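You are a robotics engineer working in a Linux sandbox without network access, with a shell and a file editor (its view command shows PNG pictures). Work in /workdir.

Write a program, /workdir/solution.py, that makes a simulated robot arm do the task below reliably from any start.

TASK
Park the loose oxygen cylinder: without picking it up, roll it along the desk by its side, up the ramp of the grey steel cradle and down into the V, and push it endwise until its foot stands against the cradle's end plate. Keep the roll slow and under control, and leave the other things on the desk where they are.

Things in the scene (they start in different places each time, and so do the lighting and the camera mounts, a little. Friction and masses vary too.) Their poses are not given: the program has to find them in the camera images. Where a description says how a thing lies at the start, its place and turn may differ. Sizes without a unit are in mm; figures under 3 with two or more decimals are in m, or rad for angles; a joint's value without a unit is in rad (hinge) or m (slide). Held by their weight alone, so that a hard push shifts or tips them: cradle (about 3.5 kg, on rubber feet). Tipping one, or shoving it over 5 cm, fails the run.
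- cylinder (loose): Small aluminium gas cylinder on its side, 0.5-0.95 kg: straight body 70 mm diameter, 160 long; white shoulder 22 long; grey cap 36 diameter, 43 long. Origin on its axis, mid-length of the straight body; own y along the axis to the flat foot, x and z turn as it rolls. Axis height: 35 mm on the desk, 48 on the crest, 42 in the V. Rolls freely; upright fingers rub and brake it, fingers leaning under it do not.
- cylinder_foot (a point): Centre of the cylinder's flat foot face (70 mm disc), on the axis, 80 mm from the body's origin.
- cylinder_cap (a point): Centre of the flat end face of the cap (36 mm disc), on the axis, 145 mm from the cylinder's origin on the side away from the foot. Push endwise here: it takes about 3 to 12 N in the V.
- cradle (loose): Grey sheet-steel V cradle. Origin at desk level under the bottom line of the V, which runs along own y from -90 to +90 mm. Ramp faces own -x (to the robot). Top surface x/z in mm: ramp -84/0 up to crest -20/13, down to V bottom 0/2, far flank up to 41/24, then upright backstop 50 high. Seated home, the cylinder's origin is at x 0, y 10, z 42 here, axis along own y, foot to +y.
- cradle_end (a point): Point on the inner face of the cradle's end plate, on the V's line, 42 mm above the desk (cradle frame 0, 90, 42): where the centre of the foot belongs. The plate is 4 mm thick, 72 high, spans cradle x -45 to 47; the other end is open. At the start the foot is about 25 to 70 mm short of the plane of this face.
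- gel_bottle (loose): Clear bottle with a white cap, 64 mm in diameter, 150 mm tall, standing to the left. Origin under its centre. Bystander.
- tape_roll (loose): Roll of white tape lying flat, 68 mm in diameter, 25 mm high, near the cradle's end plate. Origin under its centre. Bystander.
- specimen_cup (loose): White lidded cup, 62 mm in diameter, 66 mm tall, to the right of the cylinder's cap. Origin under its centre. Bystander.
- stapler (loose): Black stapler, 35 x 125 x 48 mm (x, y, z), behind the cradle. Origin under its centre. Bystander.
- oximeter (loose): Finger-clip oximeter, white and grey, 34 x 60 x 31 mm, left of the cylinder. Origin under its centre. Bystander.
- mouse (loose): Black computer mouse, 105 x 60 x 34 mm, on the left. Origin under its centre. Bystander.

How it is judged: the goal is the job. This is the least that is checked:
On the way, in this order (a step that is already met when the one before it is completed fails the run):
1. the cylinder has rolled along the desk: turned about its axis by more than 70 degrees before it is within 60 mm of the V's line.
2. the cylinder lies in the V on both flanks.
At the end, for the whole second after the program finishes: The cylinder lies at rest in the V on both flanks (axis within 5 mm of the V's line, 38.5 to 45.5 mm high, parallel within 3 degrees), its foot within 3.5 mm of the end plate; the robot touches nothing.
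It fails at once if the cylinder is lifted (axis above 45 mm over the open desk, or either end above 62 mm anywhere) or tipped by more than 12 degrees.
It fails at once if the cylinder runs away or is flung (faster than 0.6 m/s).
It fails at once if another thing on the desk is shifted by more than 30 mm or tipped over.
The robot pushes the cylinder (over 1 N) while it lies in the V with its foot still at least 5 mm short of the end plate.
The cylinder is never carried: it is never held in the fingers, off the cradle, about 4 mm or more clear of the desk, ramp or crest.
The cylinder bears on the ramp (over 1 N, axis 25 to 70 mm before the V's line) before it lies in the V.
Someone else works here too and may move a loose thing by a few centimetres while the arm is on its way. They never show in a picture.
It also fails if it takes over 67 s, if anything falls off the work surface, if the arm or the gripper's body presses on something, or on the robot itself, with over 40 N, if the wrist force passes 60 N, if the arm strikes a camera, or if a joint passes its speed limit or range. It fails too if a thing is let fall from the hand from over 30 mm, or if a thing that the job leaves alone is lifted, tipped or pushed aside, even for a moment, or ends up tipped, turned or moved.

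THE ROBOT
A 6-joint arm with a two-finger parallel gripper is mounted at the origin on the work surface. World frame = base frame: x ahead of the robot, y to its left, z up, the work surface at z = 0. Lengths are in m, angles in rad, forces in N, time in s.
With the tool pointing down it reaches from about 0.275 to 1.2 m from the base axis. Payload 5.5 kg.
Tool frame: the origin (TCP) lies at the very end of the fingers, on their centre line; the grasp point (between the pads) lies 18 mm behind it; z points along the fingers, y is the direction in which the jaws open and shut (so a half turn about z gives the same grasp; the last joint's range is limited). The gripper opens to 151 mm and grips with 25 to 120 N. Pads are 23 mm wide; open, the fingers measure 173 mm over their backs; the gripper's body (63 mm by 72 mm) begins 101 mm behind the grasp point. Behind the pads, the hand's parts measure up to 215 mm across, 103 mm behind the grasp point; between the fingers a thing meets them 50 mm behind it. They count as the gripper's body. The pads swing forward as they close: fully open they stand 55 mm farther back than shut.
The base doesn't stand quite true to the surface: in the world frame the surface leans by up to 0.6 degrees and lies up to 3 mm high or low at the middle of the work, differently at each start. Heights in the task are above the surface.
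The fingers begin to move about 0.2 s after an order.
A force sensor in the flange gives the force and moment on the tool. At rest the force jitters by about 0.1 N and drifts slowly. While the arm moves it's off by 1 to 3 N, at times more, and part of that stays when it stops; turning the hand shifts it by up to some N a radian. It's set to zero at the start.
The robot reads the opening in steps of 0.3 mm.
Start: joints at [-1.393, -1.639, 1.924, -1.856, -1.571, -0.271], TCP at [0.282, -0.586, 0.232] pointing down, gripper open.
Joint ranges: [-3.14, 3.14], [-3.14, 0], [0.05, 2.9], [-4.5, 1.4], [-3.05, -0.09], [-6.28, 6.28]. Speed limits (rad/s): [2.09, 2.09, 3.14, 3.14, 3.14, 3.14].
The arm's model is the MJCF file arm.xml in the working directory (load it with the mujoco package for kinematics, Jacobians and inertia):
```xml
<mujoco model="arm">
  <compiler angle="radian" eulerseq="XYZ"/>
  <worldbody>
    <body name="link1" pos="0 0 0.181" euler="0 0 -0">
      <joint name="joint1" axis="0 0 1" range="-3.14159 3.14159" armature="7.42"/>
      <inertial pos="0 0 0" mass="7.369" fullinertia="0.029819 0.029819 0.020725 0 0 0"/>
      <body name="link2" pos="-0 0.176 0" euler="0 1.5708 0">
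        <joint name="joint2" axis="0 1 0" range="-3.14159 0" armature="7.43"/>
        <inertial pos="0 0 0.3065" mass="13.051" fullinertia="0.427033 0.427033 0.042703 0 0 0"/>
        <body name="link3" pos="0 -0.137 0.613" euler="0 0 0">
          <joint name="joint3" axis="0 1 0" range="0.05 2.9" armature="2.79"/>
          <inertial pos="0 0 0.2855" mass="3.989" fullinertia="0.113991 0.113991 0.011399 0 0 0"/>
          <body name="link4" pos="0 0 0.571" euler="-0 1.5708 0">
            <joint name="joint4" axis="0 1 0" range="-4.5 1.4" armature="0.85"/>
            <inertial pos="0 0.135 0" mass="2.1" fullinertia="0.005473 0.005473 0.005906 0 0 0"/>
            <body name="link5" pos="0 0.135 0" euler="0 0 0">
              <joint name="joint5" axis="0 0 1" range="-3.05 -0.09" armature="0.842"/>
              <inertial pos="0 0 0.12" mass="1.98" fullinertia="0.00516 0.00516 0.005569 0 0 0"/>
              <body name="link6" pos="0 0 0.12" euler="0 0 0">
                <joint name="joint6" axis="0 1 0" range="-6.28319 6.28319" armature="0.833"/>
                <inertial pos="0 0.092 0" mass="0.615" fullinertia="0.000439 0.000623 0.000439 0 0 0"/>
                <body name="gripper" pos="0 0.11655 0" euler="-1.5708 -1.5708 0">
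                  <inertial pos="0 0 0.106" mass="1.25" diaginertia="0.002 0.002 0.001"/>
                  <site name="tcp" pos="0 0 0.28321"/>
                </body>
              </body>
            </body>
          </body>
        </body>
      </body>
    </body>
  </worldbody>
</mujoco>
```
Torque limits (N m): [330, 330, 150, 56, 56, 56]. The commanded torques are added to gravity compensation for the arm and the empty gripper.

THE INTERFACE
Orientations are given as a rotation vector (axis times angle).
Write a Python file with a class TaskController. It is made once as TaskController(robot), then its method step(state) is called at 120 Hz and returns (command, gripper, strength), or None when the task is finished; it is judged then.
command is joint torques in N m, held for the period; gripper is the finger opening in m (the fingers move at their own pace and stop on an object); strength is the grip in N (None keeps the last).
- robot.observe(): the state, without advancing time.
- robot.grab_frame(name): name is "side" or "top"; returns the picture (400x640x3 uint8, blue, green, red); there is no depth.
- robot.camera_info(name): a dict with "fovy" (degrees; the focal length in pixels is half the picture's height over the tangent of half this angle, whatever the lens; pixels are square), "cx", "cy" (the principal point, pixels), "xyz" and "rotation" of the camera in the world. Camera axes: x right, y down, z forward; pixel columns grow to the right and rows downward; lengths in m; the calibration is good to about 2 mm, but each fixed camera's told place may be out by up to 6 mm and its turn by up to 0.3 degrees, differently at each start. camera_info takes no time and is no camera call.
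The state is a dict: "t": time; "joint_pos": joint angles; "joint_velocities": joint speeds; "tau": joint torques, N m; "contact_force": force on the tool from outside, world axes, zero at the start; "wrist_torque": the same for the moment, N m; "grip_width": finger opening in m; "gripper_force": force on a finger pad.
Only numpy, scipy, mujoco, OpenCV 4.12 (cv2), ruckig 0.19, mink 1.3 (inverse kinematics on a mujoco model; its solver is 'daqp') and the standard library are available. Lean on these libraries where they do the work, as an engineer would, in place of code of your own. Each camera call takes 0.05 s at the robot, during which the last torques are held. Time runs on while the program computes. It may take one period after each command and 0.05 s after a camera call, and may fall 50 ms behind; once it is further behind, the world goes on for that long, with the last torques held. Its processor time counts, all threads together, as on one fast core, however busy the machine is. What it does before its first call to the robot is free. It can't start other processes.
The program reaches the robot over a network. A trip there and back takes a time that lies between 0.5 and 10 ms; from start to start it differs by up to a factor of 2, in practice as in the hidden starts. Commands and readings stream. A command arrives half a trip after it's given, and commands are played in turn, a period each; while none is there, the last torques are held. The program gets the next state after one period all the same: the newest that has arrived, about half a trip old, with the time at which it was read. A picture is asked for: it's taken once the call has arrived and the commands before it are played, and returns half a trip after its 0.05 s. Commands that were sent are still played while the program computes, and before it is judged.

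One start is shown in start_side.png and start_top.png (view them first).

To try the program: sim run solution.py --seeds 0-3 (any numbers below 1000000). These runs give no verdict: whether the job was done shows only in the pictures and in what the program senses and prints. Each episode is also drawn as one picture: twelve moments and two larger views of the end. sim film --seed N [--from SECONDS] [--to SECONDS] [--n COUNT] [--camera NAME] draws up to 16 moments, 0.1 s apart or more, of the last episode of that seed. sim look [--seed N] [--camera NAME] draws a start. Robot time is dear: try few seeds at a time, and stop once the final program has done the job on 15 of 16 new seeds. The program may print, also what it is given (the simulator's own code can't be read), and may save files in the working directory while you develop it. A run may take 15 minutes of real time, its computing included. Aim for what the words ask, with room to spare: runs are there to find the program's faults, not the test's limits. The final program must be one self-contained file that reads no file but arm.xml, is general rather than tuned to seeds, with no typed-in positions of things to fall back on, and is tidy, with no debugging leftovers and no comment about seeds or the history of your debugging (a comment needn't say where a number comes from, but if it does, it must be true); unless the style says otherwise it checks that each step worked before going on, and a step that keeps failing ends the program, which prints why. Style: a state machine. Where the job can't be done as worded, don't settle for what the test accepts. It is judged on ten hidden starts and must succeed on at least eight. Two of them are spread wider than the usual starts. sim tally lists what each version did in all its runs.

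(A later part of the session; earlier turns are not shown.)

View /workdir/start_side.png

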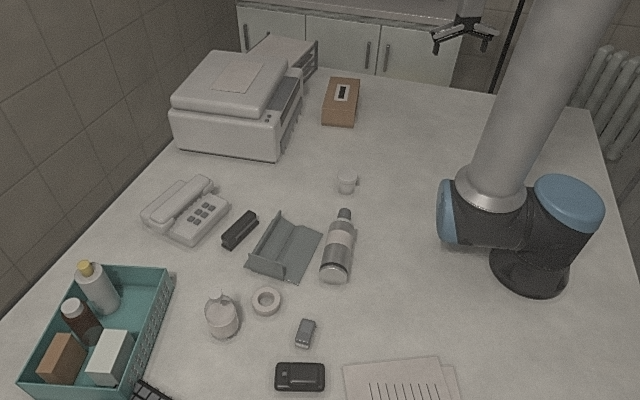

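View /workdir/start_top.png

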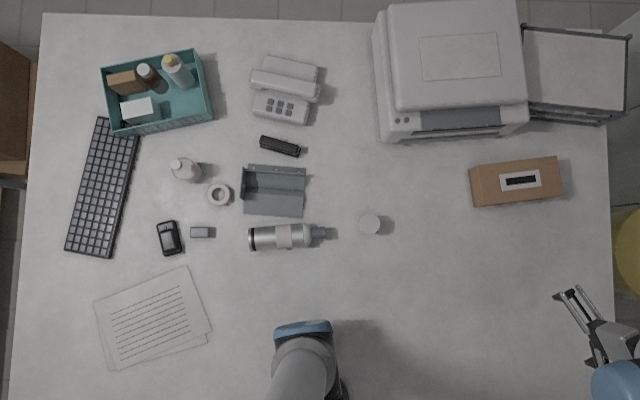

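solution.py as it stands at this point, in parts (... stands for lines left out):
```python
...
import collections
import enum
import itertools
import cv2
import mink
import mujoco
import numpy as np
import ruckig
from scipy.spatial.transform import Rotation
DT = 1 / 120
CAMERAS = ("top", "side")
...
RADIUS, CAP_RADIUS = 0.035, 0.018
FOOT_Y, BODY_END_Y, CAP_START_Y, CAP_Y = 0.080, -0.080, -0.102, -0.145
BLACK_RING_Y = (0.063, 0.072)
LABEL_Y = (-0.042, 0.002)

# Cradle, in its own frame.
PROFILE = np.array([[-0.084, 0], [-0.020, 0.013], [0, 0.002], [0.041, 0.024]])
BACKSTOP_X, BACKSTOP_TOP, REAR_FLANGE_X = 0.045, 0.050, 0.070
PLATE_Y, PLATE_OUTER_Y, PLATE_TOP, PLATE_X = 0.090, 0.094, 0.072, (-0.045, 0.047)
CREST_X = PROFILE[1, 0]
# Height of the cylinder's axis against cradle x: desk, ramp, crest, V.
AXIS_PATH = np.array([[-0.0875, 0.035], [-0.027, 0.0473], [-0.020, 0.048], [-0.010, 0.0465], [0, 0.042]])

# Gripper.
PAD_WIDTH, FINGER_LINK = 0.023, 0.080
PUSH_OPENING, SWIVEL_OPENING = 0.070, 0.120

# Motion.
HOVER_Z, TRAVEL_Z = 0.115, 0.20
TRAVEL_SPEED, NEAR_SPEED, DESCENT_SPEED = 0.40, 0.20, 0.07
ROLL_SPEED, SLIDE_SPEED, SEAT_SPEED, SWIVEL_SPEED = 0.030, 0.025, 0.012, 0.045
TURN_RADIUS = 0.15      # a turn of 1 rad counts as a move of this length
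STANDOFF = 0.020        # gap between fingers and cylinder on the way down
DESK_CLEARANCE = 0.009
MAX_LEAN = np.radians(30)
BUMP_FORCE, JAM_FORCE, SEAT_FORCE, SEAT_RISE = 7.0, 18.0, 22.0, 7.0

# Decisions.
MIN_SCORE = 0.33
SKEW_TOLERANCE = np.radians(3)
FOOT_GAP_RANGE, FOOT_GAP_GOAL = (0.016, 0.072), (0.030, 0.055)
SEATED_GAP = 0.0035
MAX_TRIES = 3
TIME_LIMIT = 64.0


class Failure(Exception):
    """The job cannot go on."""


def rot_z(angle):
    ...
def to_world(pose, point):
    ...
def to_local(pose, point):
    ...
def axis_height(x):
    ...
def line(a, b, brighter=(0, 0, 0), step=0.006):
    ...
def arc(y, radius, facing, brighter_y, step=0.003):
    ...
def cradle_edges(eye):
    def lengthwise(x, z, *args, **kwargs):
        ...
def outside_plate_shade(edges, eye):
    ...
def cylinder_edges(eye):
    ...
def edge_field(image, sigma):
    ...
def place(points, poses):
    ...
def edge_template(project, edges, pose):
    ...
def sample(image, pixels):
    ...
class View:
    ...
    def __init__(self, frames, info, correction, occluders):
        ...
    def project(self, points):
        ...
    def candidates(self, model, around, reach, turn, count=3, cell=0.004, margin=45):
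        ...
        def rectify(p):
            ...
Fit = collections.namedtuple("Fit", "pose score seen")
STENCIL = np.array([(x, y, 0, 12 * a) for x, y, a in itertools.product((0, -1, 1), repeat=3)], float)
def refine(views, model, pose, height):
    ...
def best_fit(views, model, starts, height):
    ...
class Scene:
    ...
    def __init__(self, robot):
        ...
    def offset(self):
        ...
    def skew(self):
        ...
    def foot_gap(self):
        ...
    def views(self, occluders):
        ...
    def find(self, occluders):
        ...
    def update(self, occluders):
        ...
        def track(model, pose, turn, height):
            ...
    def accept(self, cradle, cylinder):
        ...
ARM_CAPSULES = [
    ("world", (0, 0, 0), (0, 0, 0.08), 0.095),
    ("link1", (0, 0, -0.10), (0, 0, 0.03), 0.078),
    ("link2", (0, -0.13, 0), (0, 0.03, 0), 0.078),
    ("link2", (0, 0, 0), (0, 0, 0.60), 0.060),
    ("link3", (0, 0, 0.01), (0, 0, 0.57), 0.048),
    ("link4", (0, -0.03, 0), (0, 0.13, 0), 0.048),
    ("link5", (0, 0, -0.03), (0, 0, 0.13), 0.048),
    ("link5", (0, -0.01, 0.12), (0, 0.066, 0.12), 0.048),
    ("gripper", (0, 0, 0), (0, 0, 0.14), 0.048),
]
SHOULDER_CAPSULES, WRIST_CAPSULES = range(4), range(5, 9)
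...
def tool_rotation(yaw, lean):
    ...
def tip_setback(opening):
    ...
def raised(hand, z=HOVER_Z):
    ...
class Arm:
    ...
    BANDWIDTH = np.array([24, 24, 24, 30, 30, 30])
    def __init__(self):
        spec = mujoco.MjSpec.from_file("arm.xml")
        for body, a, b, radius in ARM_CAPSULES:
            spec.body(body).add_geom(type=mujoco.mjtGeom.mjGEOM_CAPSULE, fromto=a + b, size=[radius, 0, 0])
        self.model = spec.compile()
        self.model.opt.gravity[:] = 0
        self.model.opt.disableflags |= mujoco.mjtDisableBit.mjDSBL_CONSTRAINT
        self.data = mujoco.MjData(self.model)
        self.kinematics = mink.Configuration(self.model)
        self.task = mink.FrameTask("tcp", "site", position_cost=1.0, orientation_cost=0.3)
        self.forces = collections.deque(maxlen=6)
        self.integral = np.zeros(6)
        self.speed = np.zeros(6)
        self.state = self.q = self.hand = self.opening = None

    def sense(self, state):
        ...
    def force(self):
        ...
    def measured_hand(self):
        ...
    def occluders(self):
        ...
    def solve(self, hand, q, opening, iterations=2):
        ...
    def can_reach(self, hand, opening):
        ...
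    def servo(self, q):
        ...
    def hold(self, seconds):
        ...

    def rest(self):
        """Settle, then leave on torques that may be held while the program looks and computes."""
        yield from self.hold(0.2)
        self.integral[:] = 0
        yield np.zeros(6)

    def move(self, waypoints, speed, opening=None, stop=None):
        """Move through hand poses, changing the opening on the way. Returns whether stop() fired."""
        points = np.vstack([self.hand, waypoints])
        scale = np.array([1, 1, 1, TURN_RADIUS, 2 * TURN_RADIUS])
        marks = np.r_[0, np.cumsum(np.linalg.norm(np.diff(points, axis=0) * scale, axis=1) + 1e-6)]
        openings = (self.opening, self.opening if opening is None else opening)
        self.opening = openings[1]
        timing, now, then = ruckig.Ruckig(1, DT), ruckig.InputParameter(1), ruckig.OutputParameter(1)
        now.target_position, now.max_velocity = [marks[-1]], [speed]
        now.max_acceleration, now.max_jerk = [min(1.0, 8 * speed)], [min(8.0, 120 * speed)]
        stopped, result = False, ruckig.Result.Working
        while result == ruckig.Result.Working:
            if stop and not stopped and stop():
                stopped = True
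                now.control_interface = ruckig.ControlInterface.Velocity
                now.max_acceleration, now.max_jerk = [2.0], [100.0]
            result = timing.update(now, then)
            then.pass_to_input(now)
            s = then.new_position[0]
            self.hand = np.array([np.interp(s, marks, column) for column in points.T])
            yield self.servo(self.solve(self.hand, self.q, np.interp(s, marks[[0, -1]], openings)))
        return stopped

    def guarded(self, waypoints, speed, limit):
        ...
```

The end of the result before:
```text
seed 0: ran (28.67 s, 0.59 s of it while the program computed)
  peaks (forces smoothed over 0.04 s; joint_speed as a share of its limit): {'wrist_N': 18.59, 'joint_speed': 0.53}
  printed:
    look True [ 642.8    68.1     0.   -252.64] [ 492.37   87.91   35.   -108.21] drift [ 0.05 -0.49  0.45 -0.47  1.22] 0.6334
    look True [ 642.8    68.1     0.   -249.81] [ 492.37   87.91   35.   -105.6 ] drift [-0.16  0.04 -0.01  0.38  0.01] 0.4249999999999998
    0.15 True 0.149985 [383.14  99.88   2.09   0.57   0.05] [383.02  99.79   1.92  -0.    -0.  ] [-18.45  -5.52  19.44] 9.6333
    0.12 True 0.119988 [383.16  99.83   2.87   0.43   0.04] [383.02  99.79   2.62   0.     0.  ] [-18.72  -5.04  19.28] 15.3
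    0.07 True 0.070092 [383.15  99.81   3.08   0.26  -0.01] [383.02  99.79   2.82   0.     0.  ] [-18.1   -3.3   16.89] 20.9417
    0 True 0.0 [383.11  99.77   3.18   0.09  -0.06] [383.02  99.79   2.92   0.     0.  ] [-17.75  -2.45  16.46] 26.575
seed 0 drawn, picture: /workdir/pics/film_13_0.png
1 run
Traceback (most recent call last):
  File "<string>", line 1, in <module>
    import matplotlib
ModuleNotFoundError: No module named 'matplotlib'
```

```bash
cd /workdir; cat > pl.py <<'E'
import numpy as np,cv2,sys
L=np.load(sys.argv[1]);t=L[:,0]
t0,t1=(float(sys.argv[2]),float(sys.argv[3])) if len(sys.argv)>2 else (0,t[-1])
L=L[(t>=t0)&(t<=t1)];t=L[:,0]
P=[('err mm',(L[:,6:9]-np.vstack([L[:1,1:4],L[:-1,1:4]]))*1e3),('force',L[:,11:14]),('pos mm',L[:,6:9]*1e3-[400,0,0]),('yaw lean',np.degrees(L[:,9:11])),('integral',L[:,15:18])]
im=np.full((220*len(P),1600,3),255,np.uint8)
for k,(n,Y) in enumerate(P):
    lo,hi=Y.min(),Y.max()+1e-9
    f=lambda y:220*k+210-(y-lo)/(hi-lo)*195
    for s in np.arange(np.ceil(t0),t1): 
        x=int((s-t0)/(t1-t0)*1590);cv2.line(im,(x,220*k),(x,220*k+220),(230,)*3);cv2.putText(im,str(int(s)),(x,220*k+218),0,.35,(0,0,0))
    if lo<0<hi: cv2.line(im,(0,int(f(0))),(1600,int(f(0))),(180,)*3)
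    for y,c in zip(Y.T,((0,0,255),(0,160,0),(255,0,0))): cv2.polylines(im,[np.c_[(t-t0)/(t1-t0)*1590,f(y)].astype(np.int32)],False,c)
    cv2.putText(im,f'{n} {lo:.1f}..{hi:.1f}',(5,220*k+14),0,.55,(0,0,0))
cv2.imwrite('pics/plot.png',im)
E
python pl.py log.npy 0 16
```

View /workdir/pics/plot.png

View /workdir/pics/film_13_0.png

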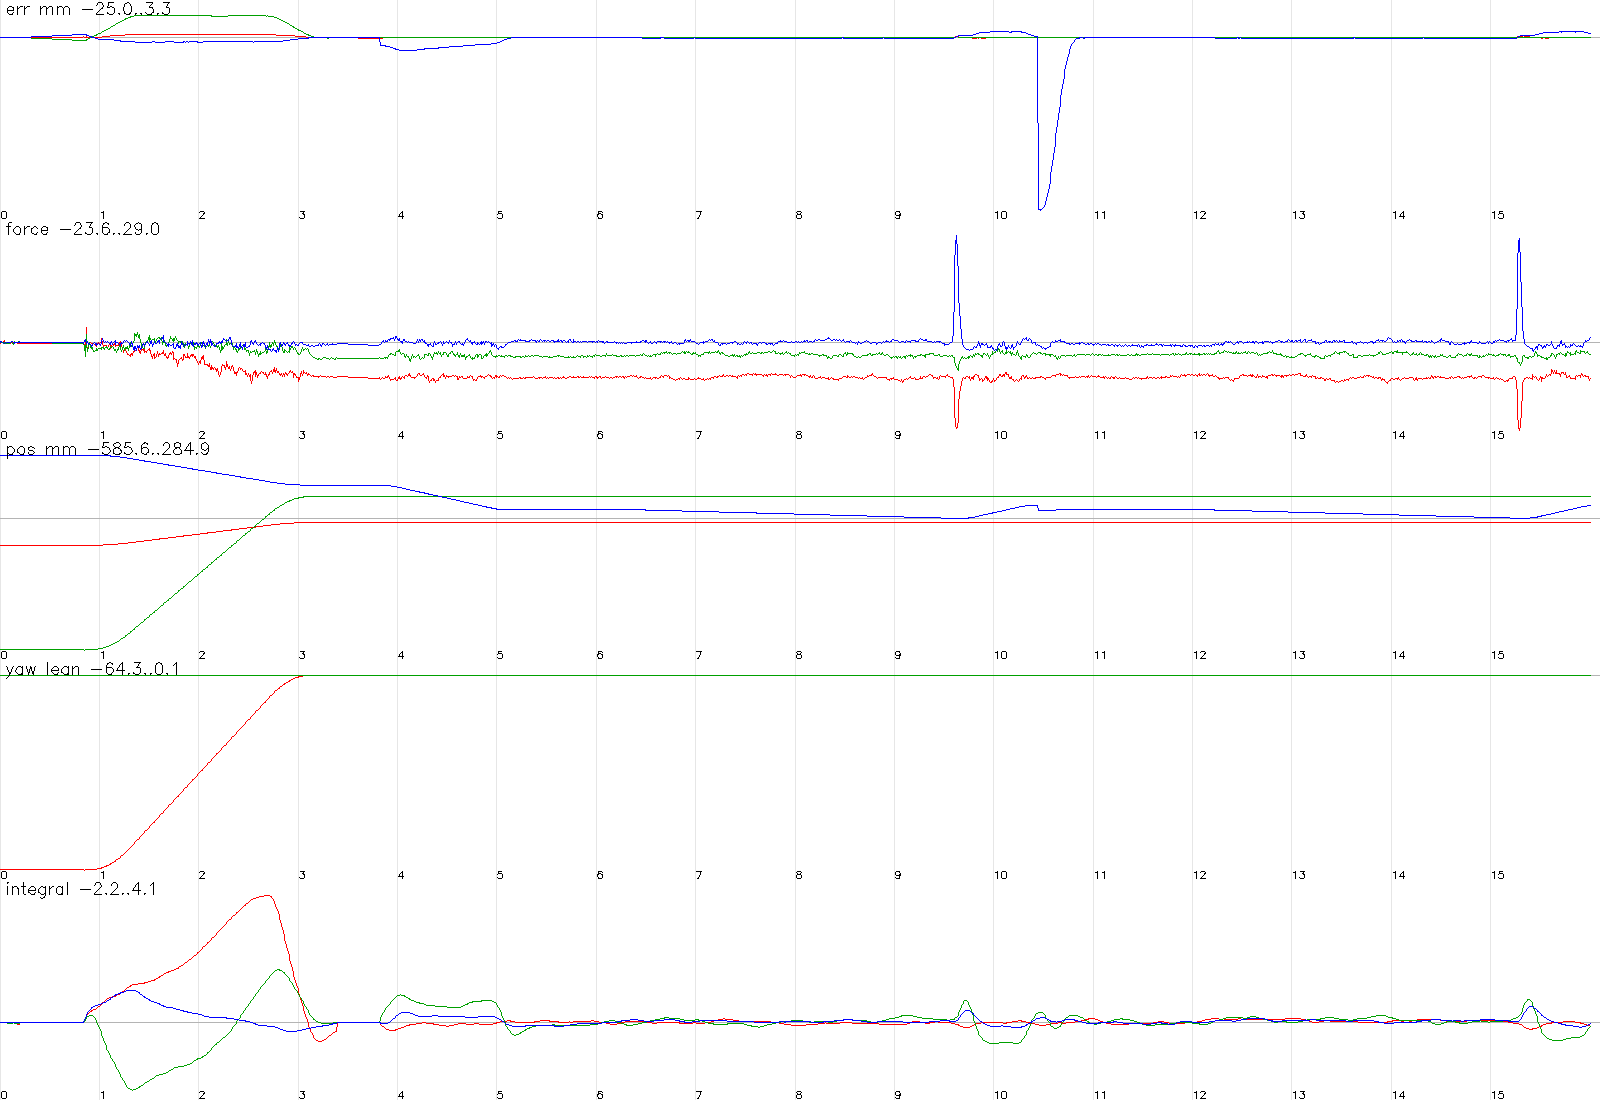

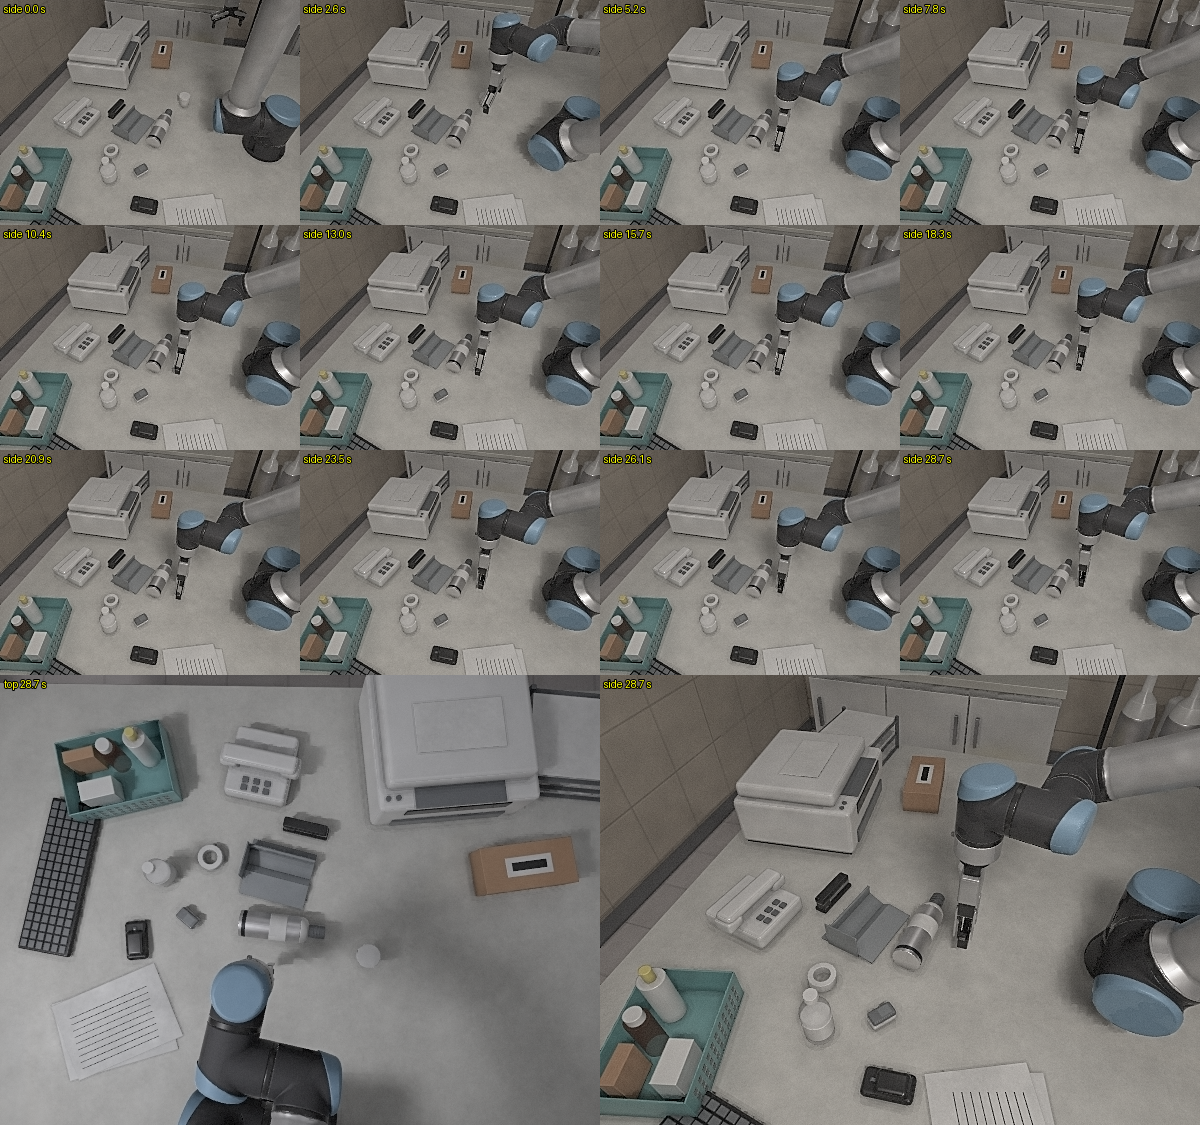

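```bash
cd /workdir; python - <<'E'
s=open('solution.py').read()
s=s.replace('''HOVER_Z, TRAVEL_Z = 0.115, 0.20
TRAVEL_SPEED, NEAR_SPEED, DESCENT_SPEED = 0.40, 0.20, 0.07
ROLL_SPEED, SLIDE_SPEED, SEAT_SPEED, SWIVEL_SPEED = 0.030, 0.025, 0.012, 0.045
''','''HOVER_Z, TRAVEL_Z = 0.105, 0.18
TRAVEL_SPEED, NEAR_SPEED, DESCENT_SPEED = 0.40, 0.20, 0.06
ROLL_SPEED, SLIDE_SPEED, SWIVEL_SPEED = 0.030, 0.014, 0.045
''').replace("BUMP_FORCE, JAM_FORCE, SEAT_FORCE, SEAT_RISE = 7.0, 18.0, 22.0, 7.0","BUMP_FORCE, JAM_FORCE, SEAT_FORCE = 7.0, 18.0, 17.0").replace("deque(maxlen=6)","deque(maxlen=4)").replace("CREST_X = PROFILE[1, 0]\n","")
s+='''

# ---------------------------------------------------------------------------- the job

class State(enum.Enum):
    FIND = enum.auto()
    SURVEY = enum.auto()
    SHIFT = enum.auto()
    SQUARE = enum.auto()
    ROLL = enum.auto()
    SEAT = enum.auto()
    DONE = enum.auto()
    FAILED = enum.auto()


# A step's finger opening and its hand poses, from where the fingers come down to the stroke's end.
Stroke = collections.namedtuple("Stroke", "opening path")


class TaskController:
    """Each state is a generator that yields joint torques and returns the next state."""

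    def __init__(self, robot):
        cv2.setNumThreads(1)
        self.arm = Arm()
        self.scene = Scene(robot)
        self.tries = collections.Counter()
        self.stroke = None
        self.felt_plate = False
        self.handlers = {State.FIND: self.find, State.SURVEY: self.survey, State.SHIFT: self.shift,
                         State.SQUARE: self.square, State.ROLL: self.roll, State.SEAT: self.seat}
        self.planners = {State.SHIFT: self.plan_shift, State.SQUARE: self.plan_square,
                         State.ROLL: self.plan_roll, State.SEAT: self.plan_seat}
        self.machine = self.run()

    def step(self, state):
        self.arm.sense(state)
        torques = next(self.machine, None)
        return None if torques is None else (torques, self.arm.opening, GRIP_STRENGTH)

    def run(self):
        state = State.FIND
        while state in self.handlers:
            try:
                state = yield from self.handlers[state]()
            except Failure as why:
                print(f"Stopped in {state.name}: {why}.")
                state = State.FAILED
        if state is State.DONE:
            print("The cylinder lies in the V with its foot against the end plate.")
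        yield from self.arm.hold(0.2)

    # States that look.

    def find(self):
        for _ in range(MAX_TRIES):
            if (yield from self.look(self.scene.find)):
                yield from self.approach(self.due())
                return State.SURVEY
        raise Failure("cradle and cylinder were not found in the pictures")

    def survey(self):
        """Look, and start the step that is due only if the hand is already over its start."""
        if not (yield from self.look(self.scene.update)):
            self.count(State.SURVEY, "cradle or cylinder cannot be seen")
            yield from self.arm.move([raised(self.arm.hand + (0, -0.12, 0, 0, 0), TRAVEL_Z)], NEAR_SPEED)
            return State.SURVEY
        step = self.due()
        if step is State.DONE:
            return step
        if self.arm.state["t"] > TIME_LIMIT:
            raise Failure(f"no time is left for {step.name}")
        if (yield from self.approach(step)) > FRESH_LOOK_DISTANCE:
            return State.SURVEY
        self.count(step, f"{step.name} did not work in {MAX_TRIES} tries")
        return step

    def due(self):
        """The step that the scene calls for."""
        scene = self.scene
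        x, skewed = scene.offset[0], abs(scene.skew) > SKEW_TOLERANCE
        if abs(x) < IN_V_TOLERANCE and not skewed:
            return State.DONE if self.felt_plate and scene.foot_gap < SEATED_GAP else State.SEAT
        if x > IN_V_TOLERANCE + 0.01:
            raise Failure("the cylinder lies beyond the V")
        if x < AXIS_PATH[0, 0]:
            if not FOOT_GAP_RANGE[0] < scene.foot_gap < FOOT_GAP_RANGE[1]:
                return State.SHIFT
            if skewed:
                return State.SQUARE
        return State.ROLL

    # States that touch the cylinder.

    def shift(self):
        if (yield from self.descend()):
            yield from self.arm.guarded(self.stroke.path[1:], SLIDE_SPEED, JAM_FORCE)
            yield from self.withdraw()
        return State.SURVEY

    def square(self):
        if (yield from self.descend()):
            yield from self.arm.guarded(self.stroke.path[1:], SWIVEL_SPEED, JAM_FORCE)
            yield from self.arm.hold(0.15)
            yield from self.withdraw(TURN_RADIUS * SWIVEL_SLACK)
        return State.SURVEY

    def roll(self):
        if (yield from self.descend()):
            path = self.stroke.path
            jammed = yield from self.arm.guarded(path[1:], ROLL_SPEED, JAM_FORCE)
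            here = np.linalg.norm(path[:, :2] - self.arm.hand[:2], axis=1).argmin()
            if jammed and to_local(self.scene.cradle, self.arm.hand[:3])[0] < CREST_REACHED_X:
                yield from self.arm.move(path[here::-1], ROLL_SPEED)  # let it back down the ramp
            yield from self.withdraw()
        return State.SURVEY

    def seat(self):
        if (yield from self.descend()):
            limit = SEAT_FORCE + SEAT_FORCE_STEP * (self.tries[State.SEAT] - 1)
            self.felt_plate = yield from self.arm.guarded(self.stroke.path[1:], SLIDE_SPEED, limit)
            yield from self.withdraw()
        return State.SURVEY

    # Strokes.

    def plan_shift(self):
        gap = self.scene.foot_gap
        return self.endwise(self.scene.cylinder, gap - np.clip(gap, *FOOT_GAP_GOAL))

    def plan_seat(self):
        in_v = np.r_[self.scene.cylinder[:3], self.scene.cradle[3]]
        return self.endwise(in_v, max(self.scene.foot_gap, 0) + OVERTRAVEL)

    @staticmethod
    def endwise(cylinder, distance):
        """Shut fingers push on the cap (distance > 0) or on the foot."""
        sense = np.sign(distance)
        touch = (CAP_Y if sense > 0 else FOOT_Y) - sense * PAD_WIDTH / 2
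        return Stroke(0.0, np.array([np.r_[to_world(cylinder, (0, y, -TIPS_BELOW_AXIS)), cylinder[3] - np.pi / 2, 0]
                                     for y in (touch - sense * STANDOFF, touch + distance)]))

    def plan_square(self):
        """Open fingers astride the body turn until opposite pad edges swivel it like a spanner."""
        cylinder, sense = self.scene.cylinder, -np.sign(self.scene.skew)
        play = np.arccos(2 * RADIUS / np.hypot(SWIVEL_OPENING, PAD_WIDTH)) - np.arctan2(PAD_WIDTH, SWIVEL_OPENING)
        tips = to_world(cylinder, (0, 0, -TIPS_BELOW_AXIS))
        yaws = (cylinder[3] + sense * (play - SWIVEL_SLACK), self.scene.cradle[3] + sense * play)
        return Stroke(SWIVEL_OPENING, np.array([np.r_[tips, yaw - np.pi / 2, 0] for yaw in yaws]))

    def plan_roll(self):
        """Two fingers skim desk and ramp, leaning under the cylinder as far as the arm allows."""
        start = self.scene.offset[0] - STANDOFF - 0.4 * FOOT_Y * abs(self.scene.skew)
        end = ROLL_END_X + ROLL_END_STEP * self.tries[State.ROLL]
        xs = np.linspace(start, end, 25)
        leans = np.linspace(self.most_lean(start), self.most_lean(end), len(xs))
        return Stroke(PUSH_OPENING, np.array([self.pusher(x, lean) for x, lean in zip(xs, leans)]))

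    def pusher(self, axis_x, lean):
        """The hand pose that touches the cylinder when its axis is at this cradle x."""
        c, s = np.cos(lean), np.sin(lean)
        x = axis_x - RADIUS
        for _ in range(2):
            z = np.interp(x, *PROFILE[:2].T) + DESK_CLEARANCE + s * PAD_WIDTH / 2
            x = axis_x - (RADIUS + PAD_WIDTH / 2 - s * (axis_height(axis_x) - z)) / c
        cradle = self.scene.cradle
        return np.r_[to_world(cradle, (x, self.scene.offset[1] + PUSH_Y, z)), cradle[3], lean]

    def most_lean(self, axis_x):
        for lean in np.arange(MAX_LEAN, 0, -np.radians(2)):
            hand = self.pusher(axis_x, lean)
            if all(self.arm.can_reach(pose, PUSH_OPENING) for pose in (hand, raised(hand))):
                return lean
        return 0.0

    # Shared pieces.

    def count(self, state, complaint):
        self.tries[state] += 1
        if self.tries[state] > MAX_TRIES:
            raise Failure(complaint)

    def look(self, measure):
        yield from self.arm.rest()
        found = measure(self.arm.occluders())
        yield np.zeros(6)
        return found

    def approach(self, step):
        """Plan the step and hover over its start. Returns how far the hand went."""
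        self.stroke = opening, path = self.planners[step]()
        if not all(self.arm.can_reach(hand, opening) for hand in (path[0], path[-1])):
            raise Failure(f"the arm cannot reach the cylinder for {step.name}")
        hover = raised(path[0])
        distance = np.linalg.norm(hover[:3] - self.arm.hand[:3])
        yield from self.arm.resume()
        if distance > LONG_MOVE:
            yield from self.arm.move([raised(hover, TRAVEL_Z)], TRAVEL_SPEED, opening)
        yield from self.arm.move([hover], NEAR_SPEED, opening)
        for _ in range(round(2.0 / DT)):
            if abs(self.arm.state["grip_width"] - opening) < 0.002:
                return distance
            yield from self.arm.hold(DT)
        raise Failure("the fingers do not reach their opening")

    def descend(self):
        """Lower the fingers to the stroke's start; go back up if they meet something."""
        bumped = yield from self.arm.guarded(self.stroke.path[:1], DESCENT_SPEED, BUMP_FORCE)
        if bumped:
            yield from self.arm.move([raised(self.arm.hand)], NEAR_SPEED)
        return not bumped

    def withdraw(self, distance=STANDOFF):
        """Back off against the stroke's direction, then rise."""
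        back = self.stroke.path[0] - self.stroke.path[-1]
        back[[2, 4]] = 0
        yield from self.arm.move([self.arm.hand + back * distance / np.linalg.norm(back * POSE_SCALE)], RELEASE_SPEED)
        yield from self.arm.move([raised(self.arm.hand)], NEAR_SPEED)
'''
s=s.replace('''        scale = np.array([1, 1, 1, TURN_RADIUS, 2 * TURN_RADIUS])
''','').replace("axis=0) * scale,","axis=0) * POSE_SCALE,")
s=s.replace('''STANDOFF = 0.020 ''','''POSE_SCALE = np.array([1, 1, 1, TURN_RADIUS, 2 * TURN_RADIUS])
LONG_MOVE = 0.35        # longer moves go at TRAVEL_Z
STANDOFF = 0.020 ''').replace("TRAVEL_SPEED, NEAR_SPEED, DESCENT_SPEED = 0.40, 0.20, 0.06","TRAVEL_SPEED, NEAR_SPEED, DESCENT_SPEED, RELEASE_SPEED = 0.40, 0.20, 0.06, 0.08")
s=s.replace('''DESK_CLEARANCE = 0.009
''','''DESK_CLEARANCE = 0.009  # under the fingers while rolling
TIPS_BELOW_AXIS = 0.012  # in the other strokes
PUSH_Y = -0.008         # middle of the rolling fingers on the cylinder, a little towards the cap
ROLL_END_X, ROLL_END_STEP = -0.007, 0.004  # cradle x to which the axis is pushed, and more per retry
CREST_REACHED_X = -0.055  # fingertips beyond this cradle x have the cylinder over the crest
OVERTRAVEL = 0.014      # allowed past the place where the foot should meet the plate
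SWIVEL_SLACK = np.radians(27)  # turn of the hand before its pads meet the cylinder
''').replace("BUMP_FORCE, JAM_FORCE, SEAT_FORCE = 7.0, 18.0, 17.0","BUMP_FORCE, JAM_FORCE = 7.0, 18.0\nSEAT_FORCE, SEAT_FORCE_STEP = 17.0, 4.0  # ends the push on the cap, and more per retry")
s=s.replace("PUSH_OPENING, SWIVEL_OPENING = 0.070, 0.120\n","PUSH_OPENING, SWIVEL_OPENING = 0.070, 0.120\nGRIP_STRENGTH = 40\n")
s=s.replace("SEATED_GAP = 0.0035\n","IN_V_TOLERANCE, SEATED_GAP = 0.005, 0.0035\nFRESH_LOOK_DISTANCE = 0.02  # after a longer approach, look again before going down\n").replace("TIME_LIMIT = 64.0","TIME_LIMIT = 58.0  # no step is begun after this")
s=s.replace('''    def move(self, waypoints''','''    def resume(self):
        """Take up control again from wherever the arm has drifted during a rest."""
        yield np.zeros(6)
        self.q, self.hand = np.array(self.state["joint_pos"]), self.measured_hand()
        yield from self.hold(DT)

    def move(self, waypoints''')
open('solution.py','w').write(s)
E
cat > dev.py <<'E'
import sys,time,pickle,os; sys.path.insert(0,'/workdir')
import solution
from solution import *
np.set_printoptions(precision=1,suppress=True,linewidth=200)
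class Rec:
    def __init__(s,r): s.r=r; s.fr=[]
    def grab_frame(s,n):
        f=s.r.grab_frame(n); s.fr.append(f); return f
    def camera_info(s,n): return s.r.camera_info(n)
class TaskController(solution.TaskController):
    def __init__(s,robot):
        s.rec=Rec(robot); super().__init__(s.rec); s.log=[]; s.occ=[]
        acc=s.scene.accept
        def accept(a,b):
            ok=acc(a,b); sc=s.scene
            print('%.1f look'%s.arm.state['t'],ok,'cr',a.pose[[0,1,3]]*[1e3,1e3,57.3],'cy',b.pose[[0,1,3]]*[1e3,1e3,57.3],'sc %.2f/%.2f %.2f/%.2f'%(a.score,a.seen,b.score,b.seen),'x %.1f gap %.1f skew %.1f'%(sc.offset[0]*1e3,sc.foot_gap*1e3,sc.skew*57.3) if ok else '')
            s.occ.append((s.arm.occluders(),a.pose,b.pose))
            return ok
        s.scene.accept=accept
        g=s.arm.guarded
        def guarded(w,sp,lim):
            f0=s.arm.force;n=len(s.log)
            r=yield from g(w,sp,lim)
            F=np.linalg.norm(np.array([l[11:14] for l in s.log[n:]])-f0,axis=1)
            if sp!=DESCENT_SPEED or r or F.max()>4: print('%.1f   stroke v=%g stopped=%s F med %.1f max %.1f left %.1f lean %.0f..%.0f'%(s.arm.state['t'],sp,r,np.median(F),F.max(),1e3*np.linalg.norm(s.arm.hand[:3]-w[-1][:3]),w[0][4]*57.3,w[-1][4]*57.3),dict((k.name,v) for k,v in s.tries.items()))
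            return r
        s.arm.guarded=guarded
    def step(s,st):
        u=super().step(st)
        s.log.append(np.r_[st['t'],s.arm.hand,s.arm.measured_hand(),st['contact_force'],st['grip_width'],s.arm.integral])
        if u is None:
            k=len(os.listdir('/workdir/logs'))//2
            np.save(f'/workdir/logs/{k}.npy',s.log); print('log',k)
            pickle.dump((s.rec.fr,s.occ,{n:s.rec.camera_info(n) for n in CAMERAS},s.scene.corrections),open(f'/workdir/logs/{k}.pkl','wb'))
        return u
E
mkdir -p logs; sim run dev.py --seeds 3-3
```

```text
seed 3: ran (29.65 s, 1.96 s of it while the program computed)
  peaks (forces smoothed over 0.04 s; joint_speed as a share of its limit): {'wrist_N': 6.62, 'joint_speed': 0.7}
  printed:
    0.2 look True cr [650.1 -82.1   2.8] cy [ 480.5 -124.6   -9.3] sc 0.55/1.00 0.61/1.00 x -171.4 gap 46.0 skew -12.0
    3.6 look True cr [650.4 -82.5   2.8] cy [ 480.1 -124.6   -9.5] sc 0.55/0.97 0.68/0.60 x -172.2 gap 45.7 skew -12.3
    8.2   stroke v=0.045 stopped=False F med 1.4 max 3.3 left 0.0 lean 0..0 {'SQUARE': 1}
    10.4 look True cr [650.4 -82.5   2.8] cy [ 480.5 -124.2    2.4] sc 0.55/0.97 0.67/0.64 x -171.8 gap 43.4 skew -0.3
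    12.7 look True cr [650.1 -82.1   2.8] cy [ 480.9 -124.6    2.4] sc 0.56/1.00 0.62/0.98 x -171.0 gap 44.3 skew -0.3
    21.4   stroke v=0.03 stopped=False F med 1.2 max 7.4 left 0.0 lean 30..30 {'SQUARE': 1, 'ROLL': 1}
    22.8 look False cr [648.1 -84.1  -1. ] cy [ 566.5 -105.6   31.9] sc 0.38/0.85 0.14/0.76 
    24.5 look False cr [648.7 -84.5  -0.1] cy [523.5 -65.    1.9] sc 0.41/1.00 0.10/0.98 
    26.1 look False cr [648.7 -84.5  -0.3] cy [522.9 -49.    1.2] sc 0.41/1.00 0.11/1.00 
    27.7 look False cr [648.7 -84.5  -0.3] cy [522.9 -47.    1.6] sc 0.41/1.00 0.11/1.00 
    Stopped in SURVEY: cradle or cylinder cannot be seen.
    log 0
seed 3 drawn, picture: /workdir/pics/film_14_3.png
1 run
```

View /workdir/pics/film_14_3.png

```bash
cd /workdir; python pl.py logs/0.npy 3 24; python - <<'E'
from solution import *
np.set_printoptions(precision=3,suppress=True,linewidth=200)
L=np.load('logs/0.npy');a=Arm();a.q=np.array([-.6,-2,2.5,-2.2,-1.57,-.3])
for t in (12.8,14.5,16,18,21):
    h=L[np.searchsorted(L[:,0],t),1:6];print(h,a.can_reach(h,.07),a.kinematics.q,min(mujoco.mj_geomDistance(a.model,a.kinematics.data,i,j,.1,None) for i in range(4) for j in range(5,9)))
E
```

View /workdir/pics/plot.png

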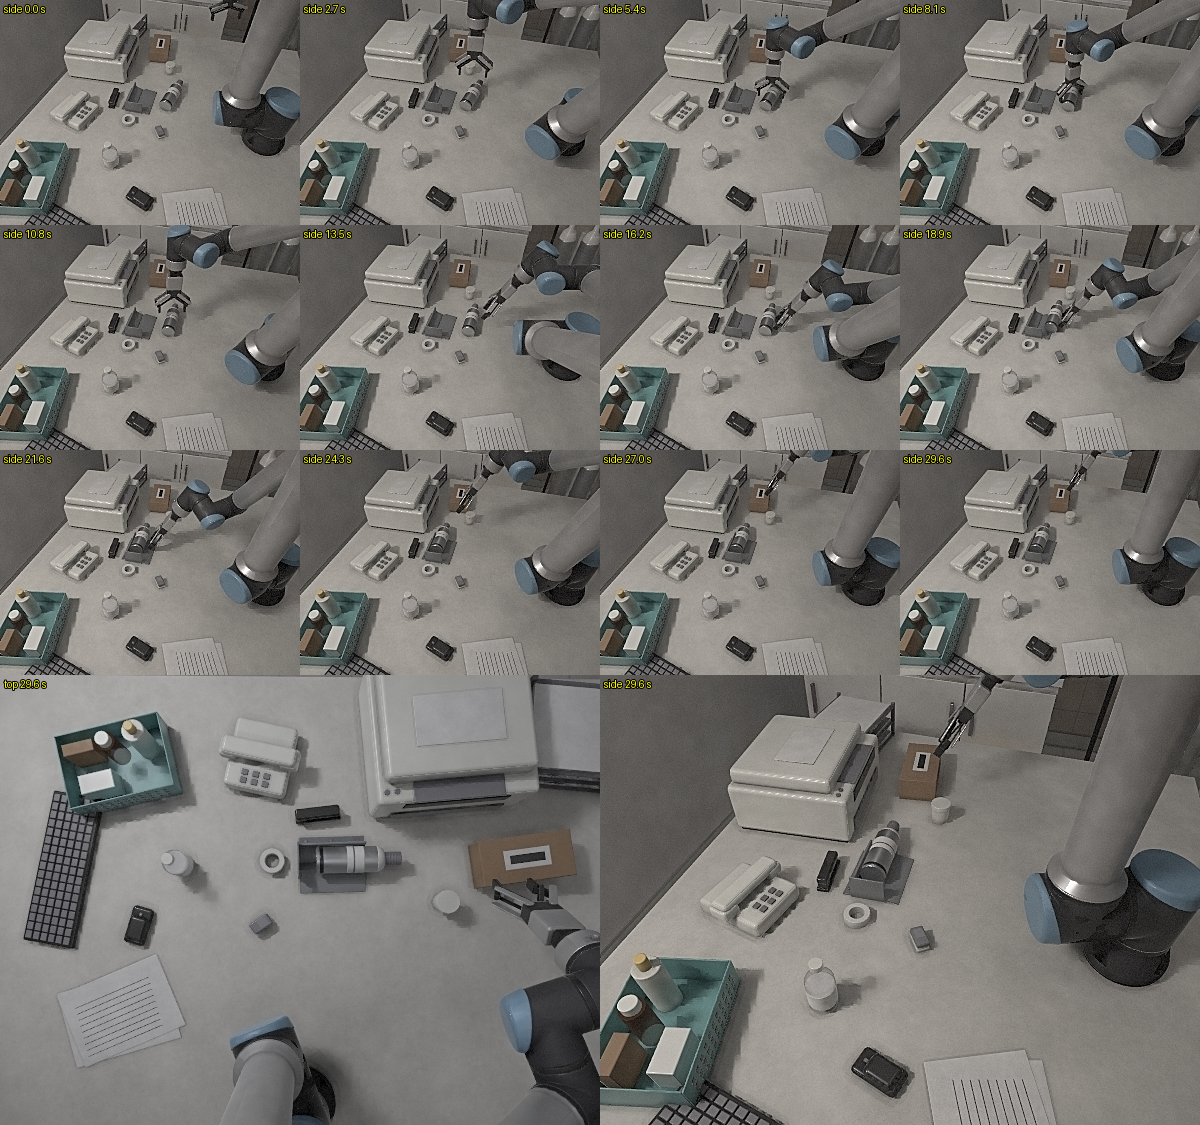

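```text
[ 0.419 -0.135  0.105  0.048  0.524] True [-1.288 -2.444  2.703 -1.964 -1.063 -1.302] 0.1
[ 0.419 -0.136  0.038  0.048  0.524] True [-1.287 -2.335  2.813 -2.183 -1.063 -1.3  ] 0.04553254522880831
[ 0.447 -0.134  0.015  0.048  0.524] True [-1.165 -2.113  2.832 -2.489 -1.083 -1.163] 0.03796737673999405
[ 0.507 -0.131  0.015  0.048  0.524] True [-0.96  -1.854  2.764 -2.78  -1.134 -0.941] 0.07201887085161238
[ 0.596 -0.127  0.02   0.048  0.524] True [-0.752 -1.633  2.625 -2.945 -1.204 -0.729] 0.1
```

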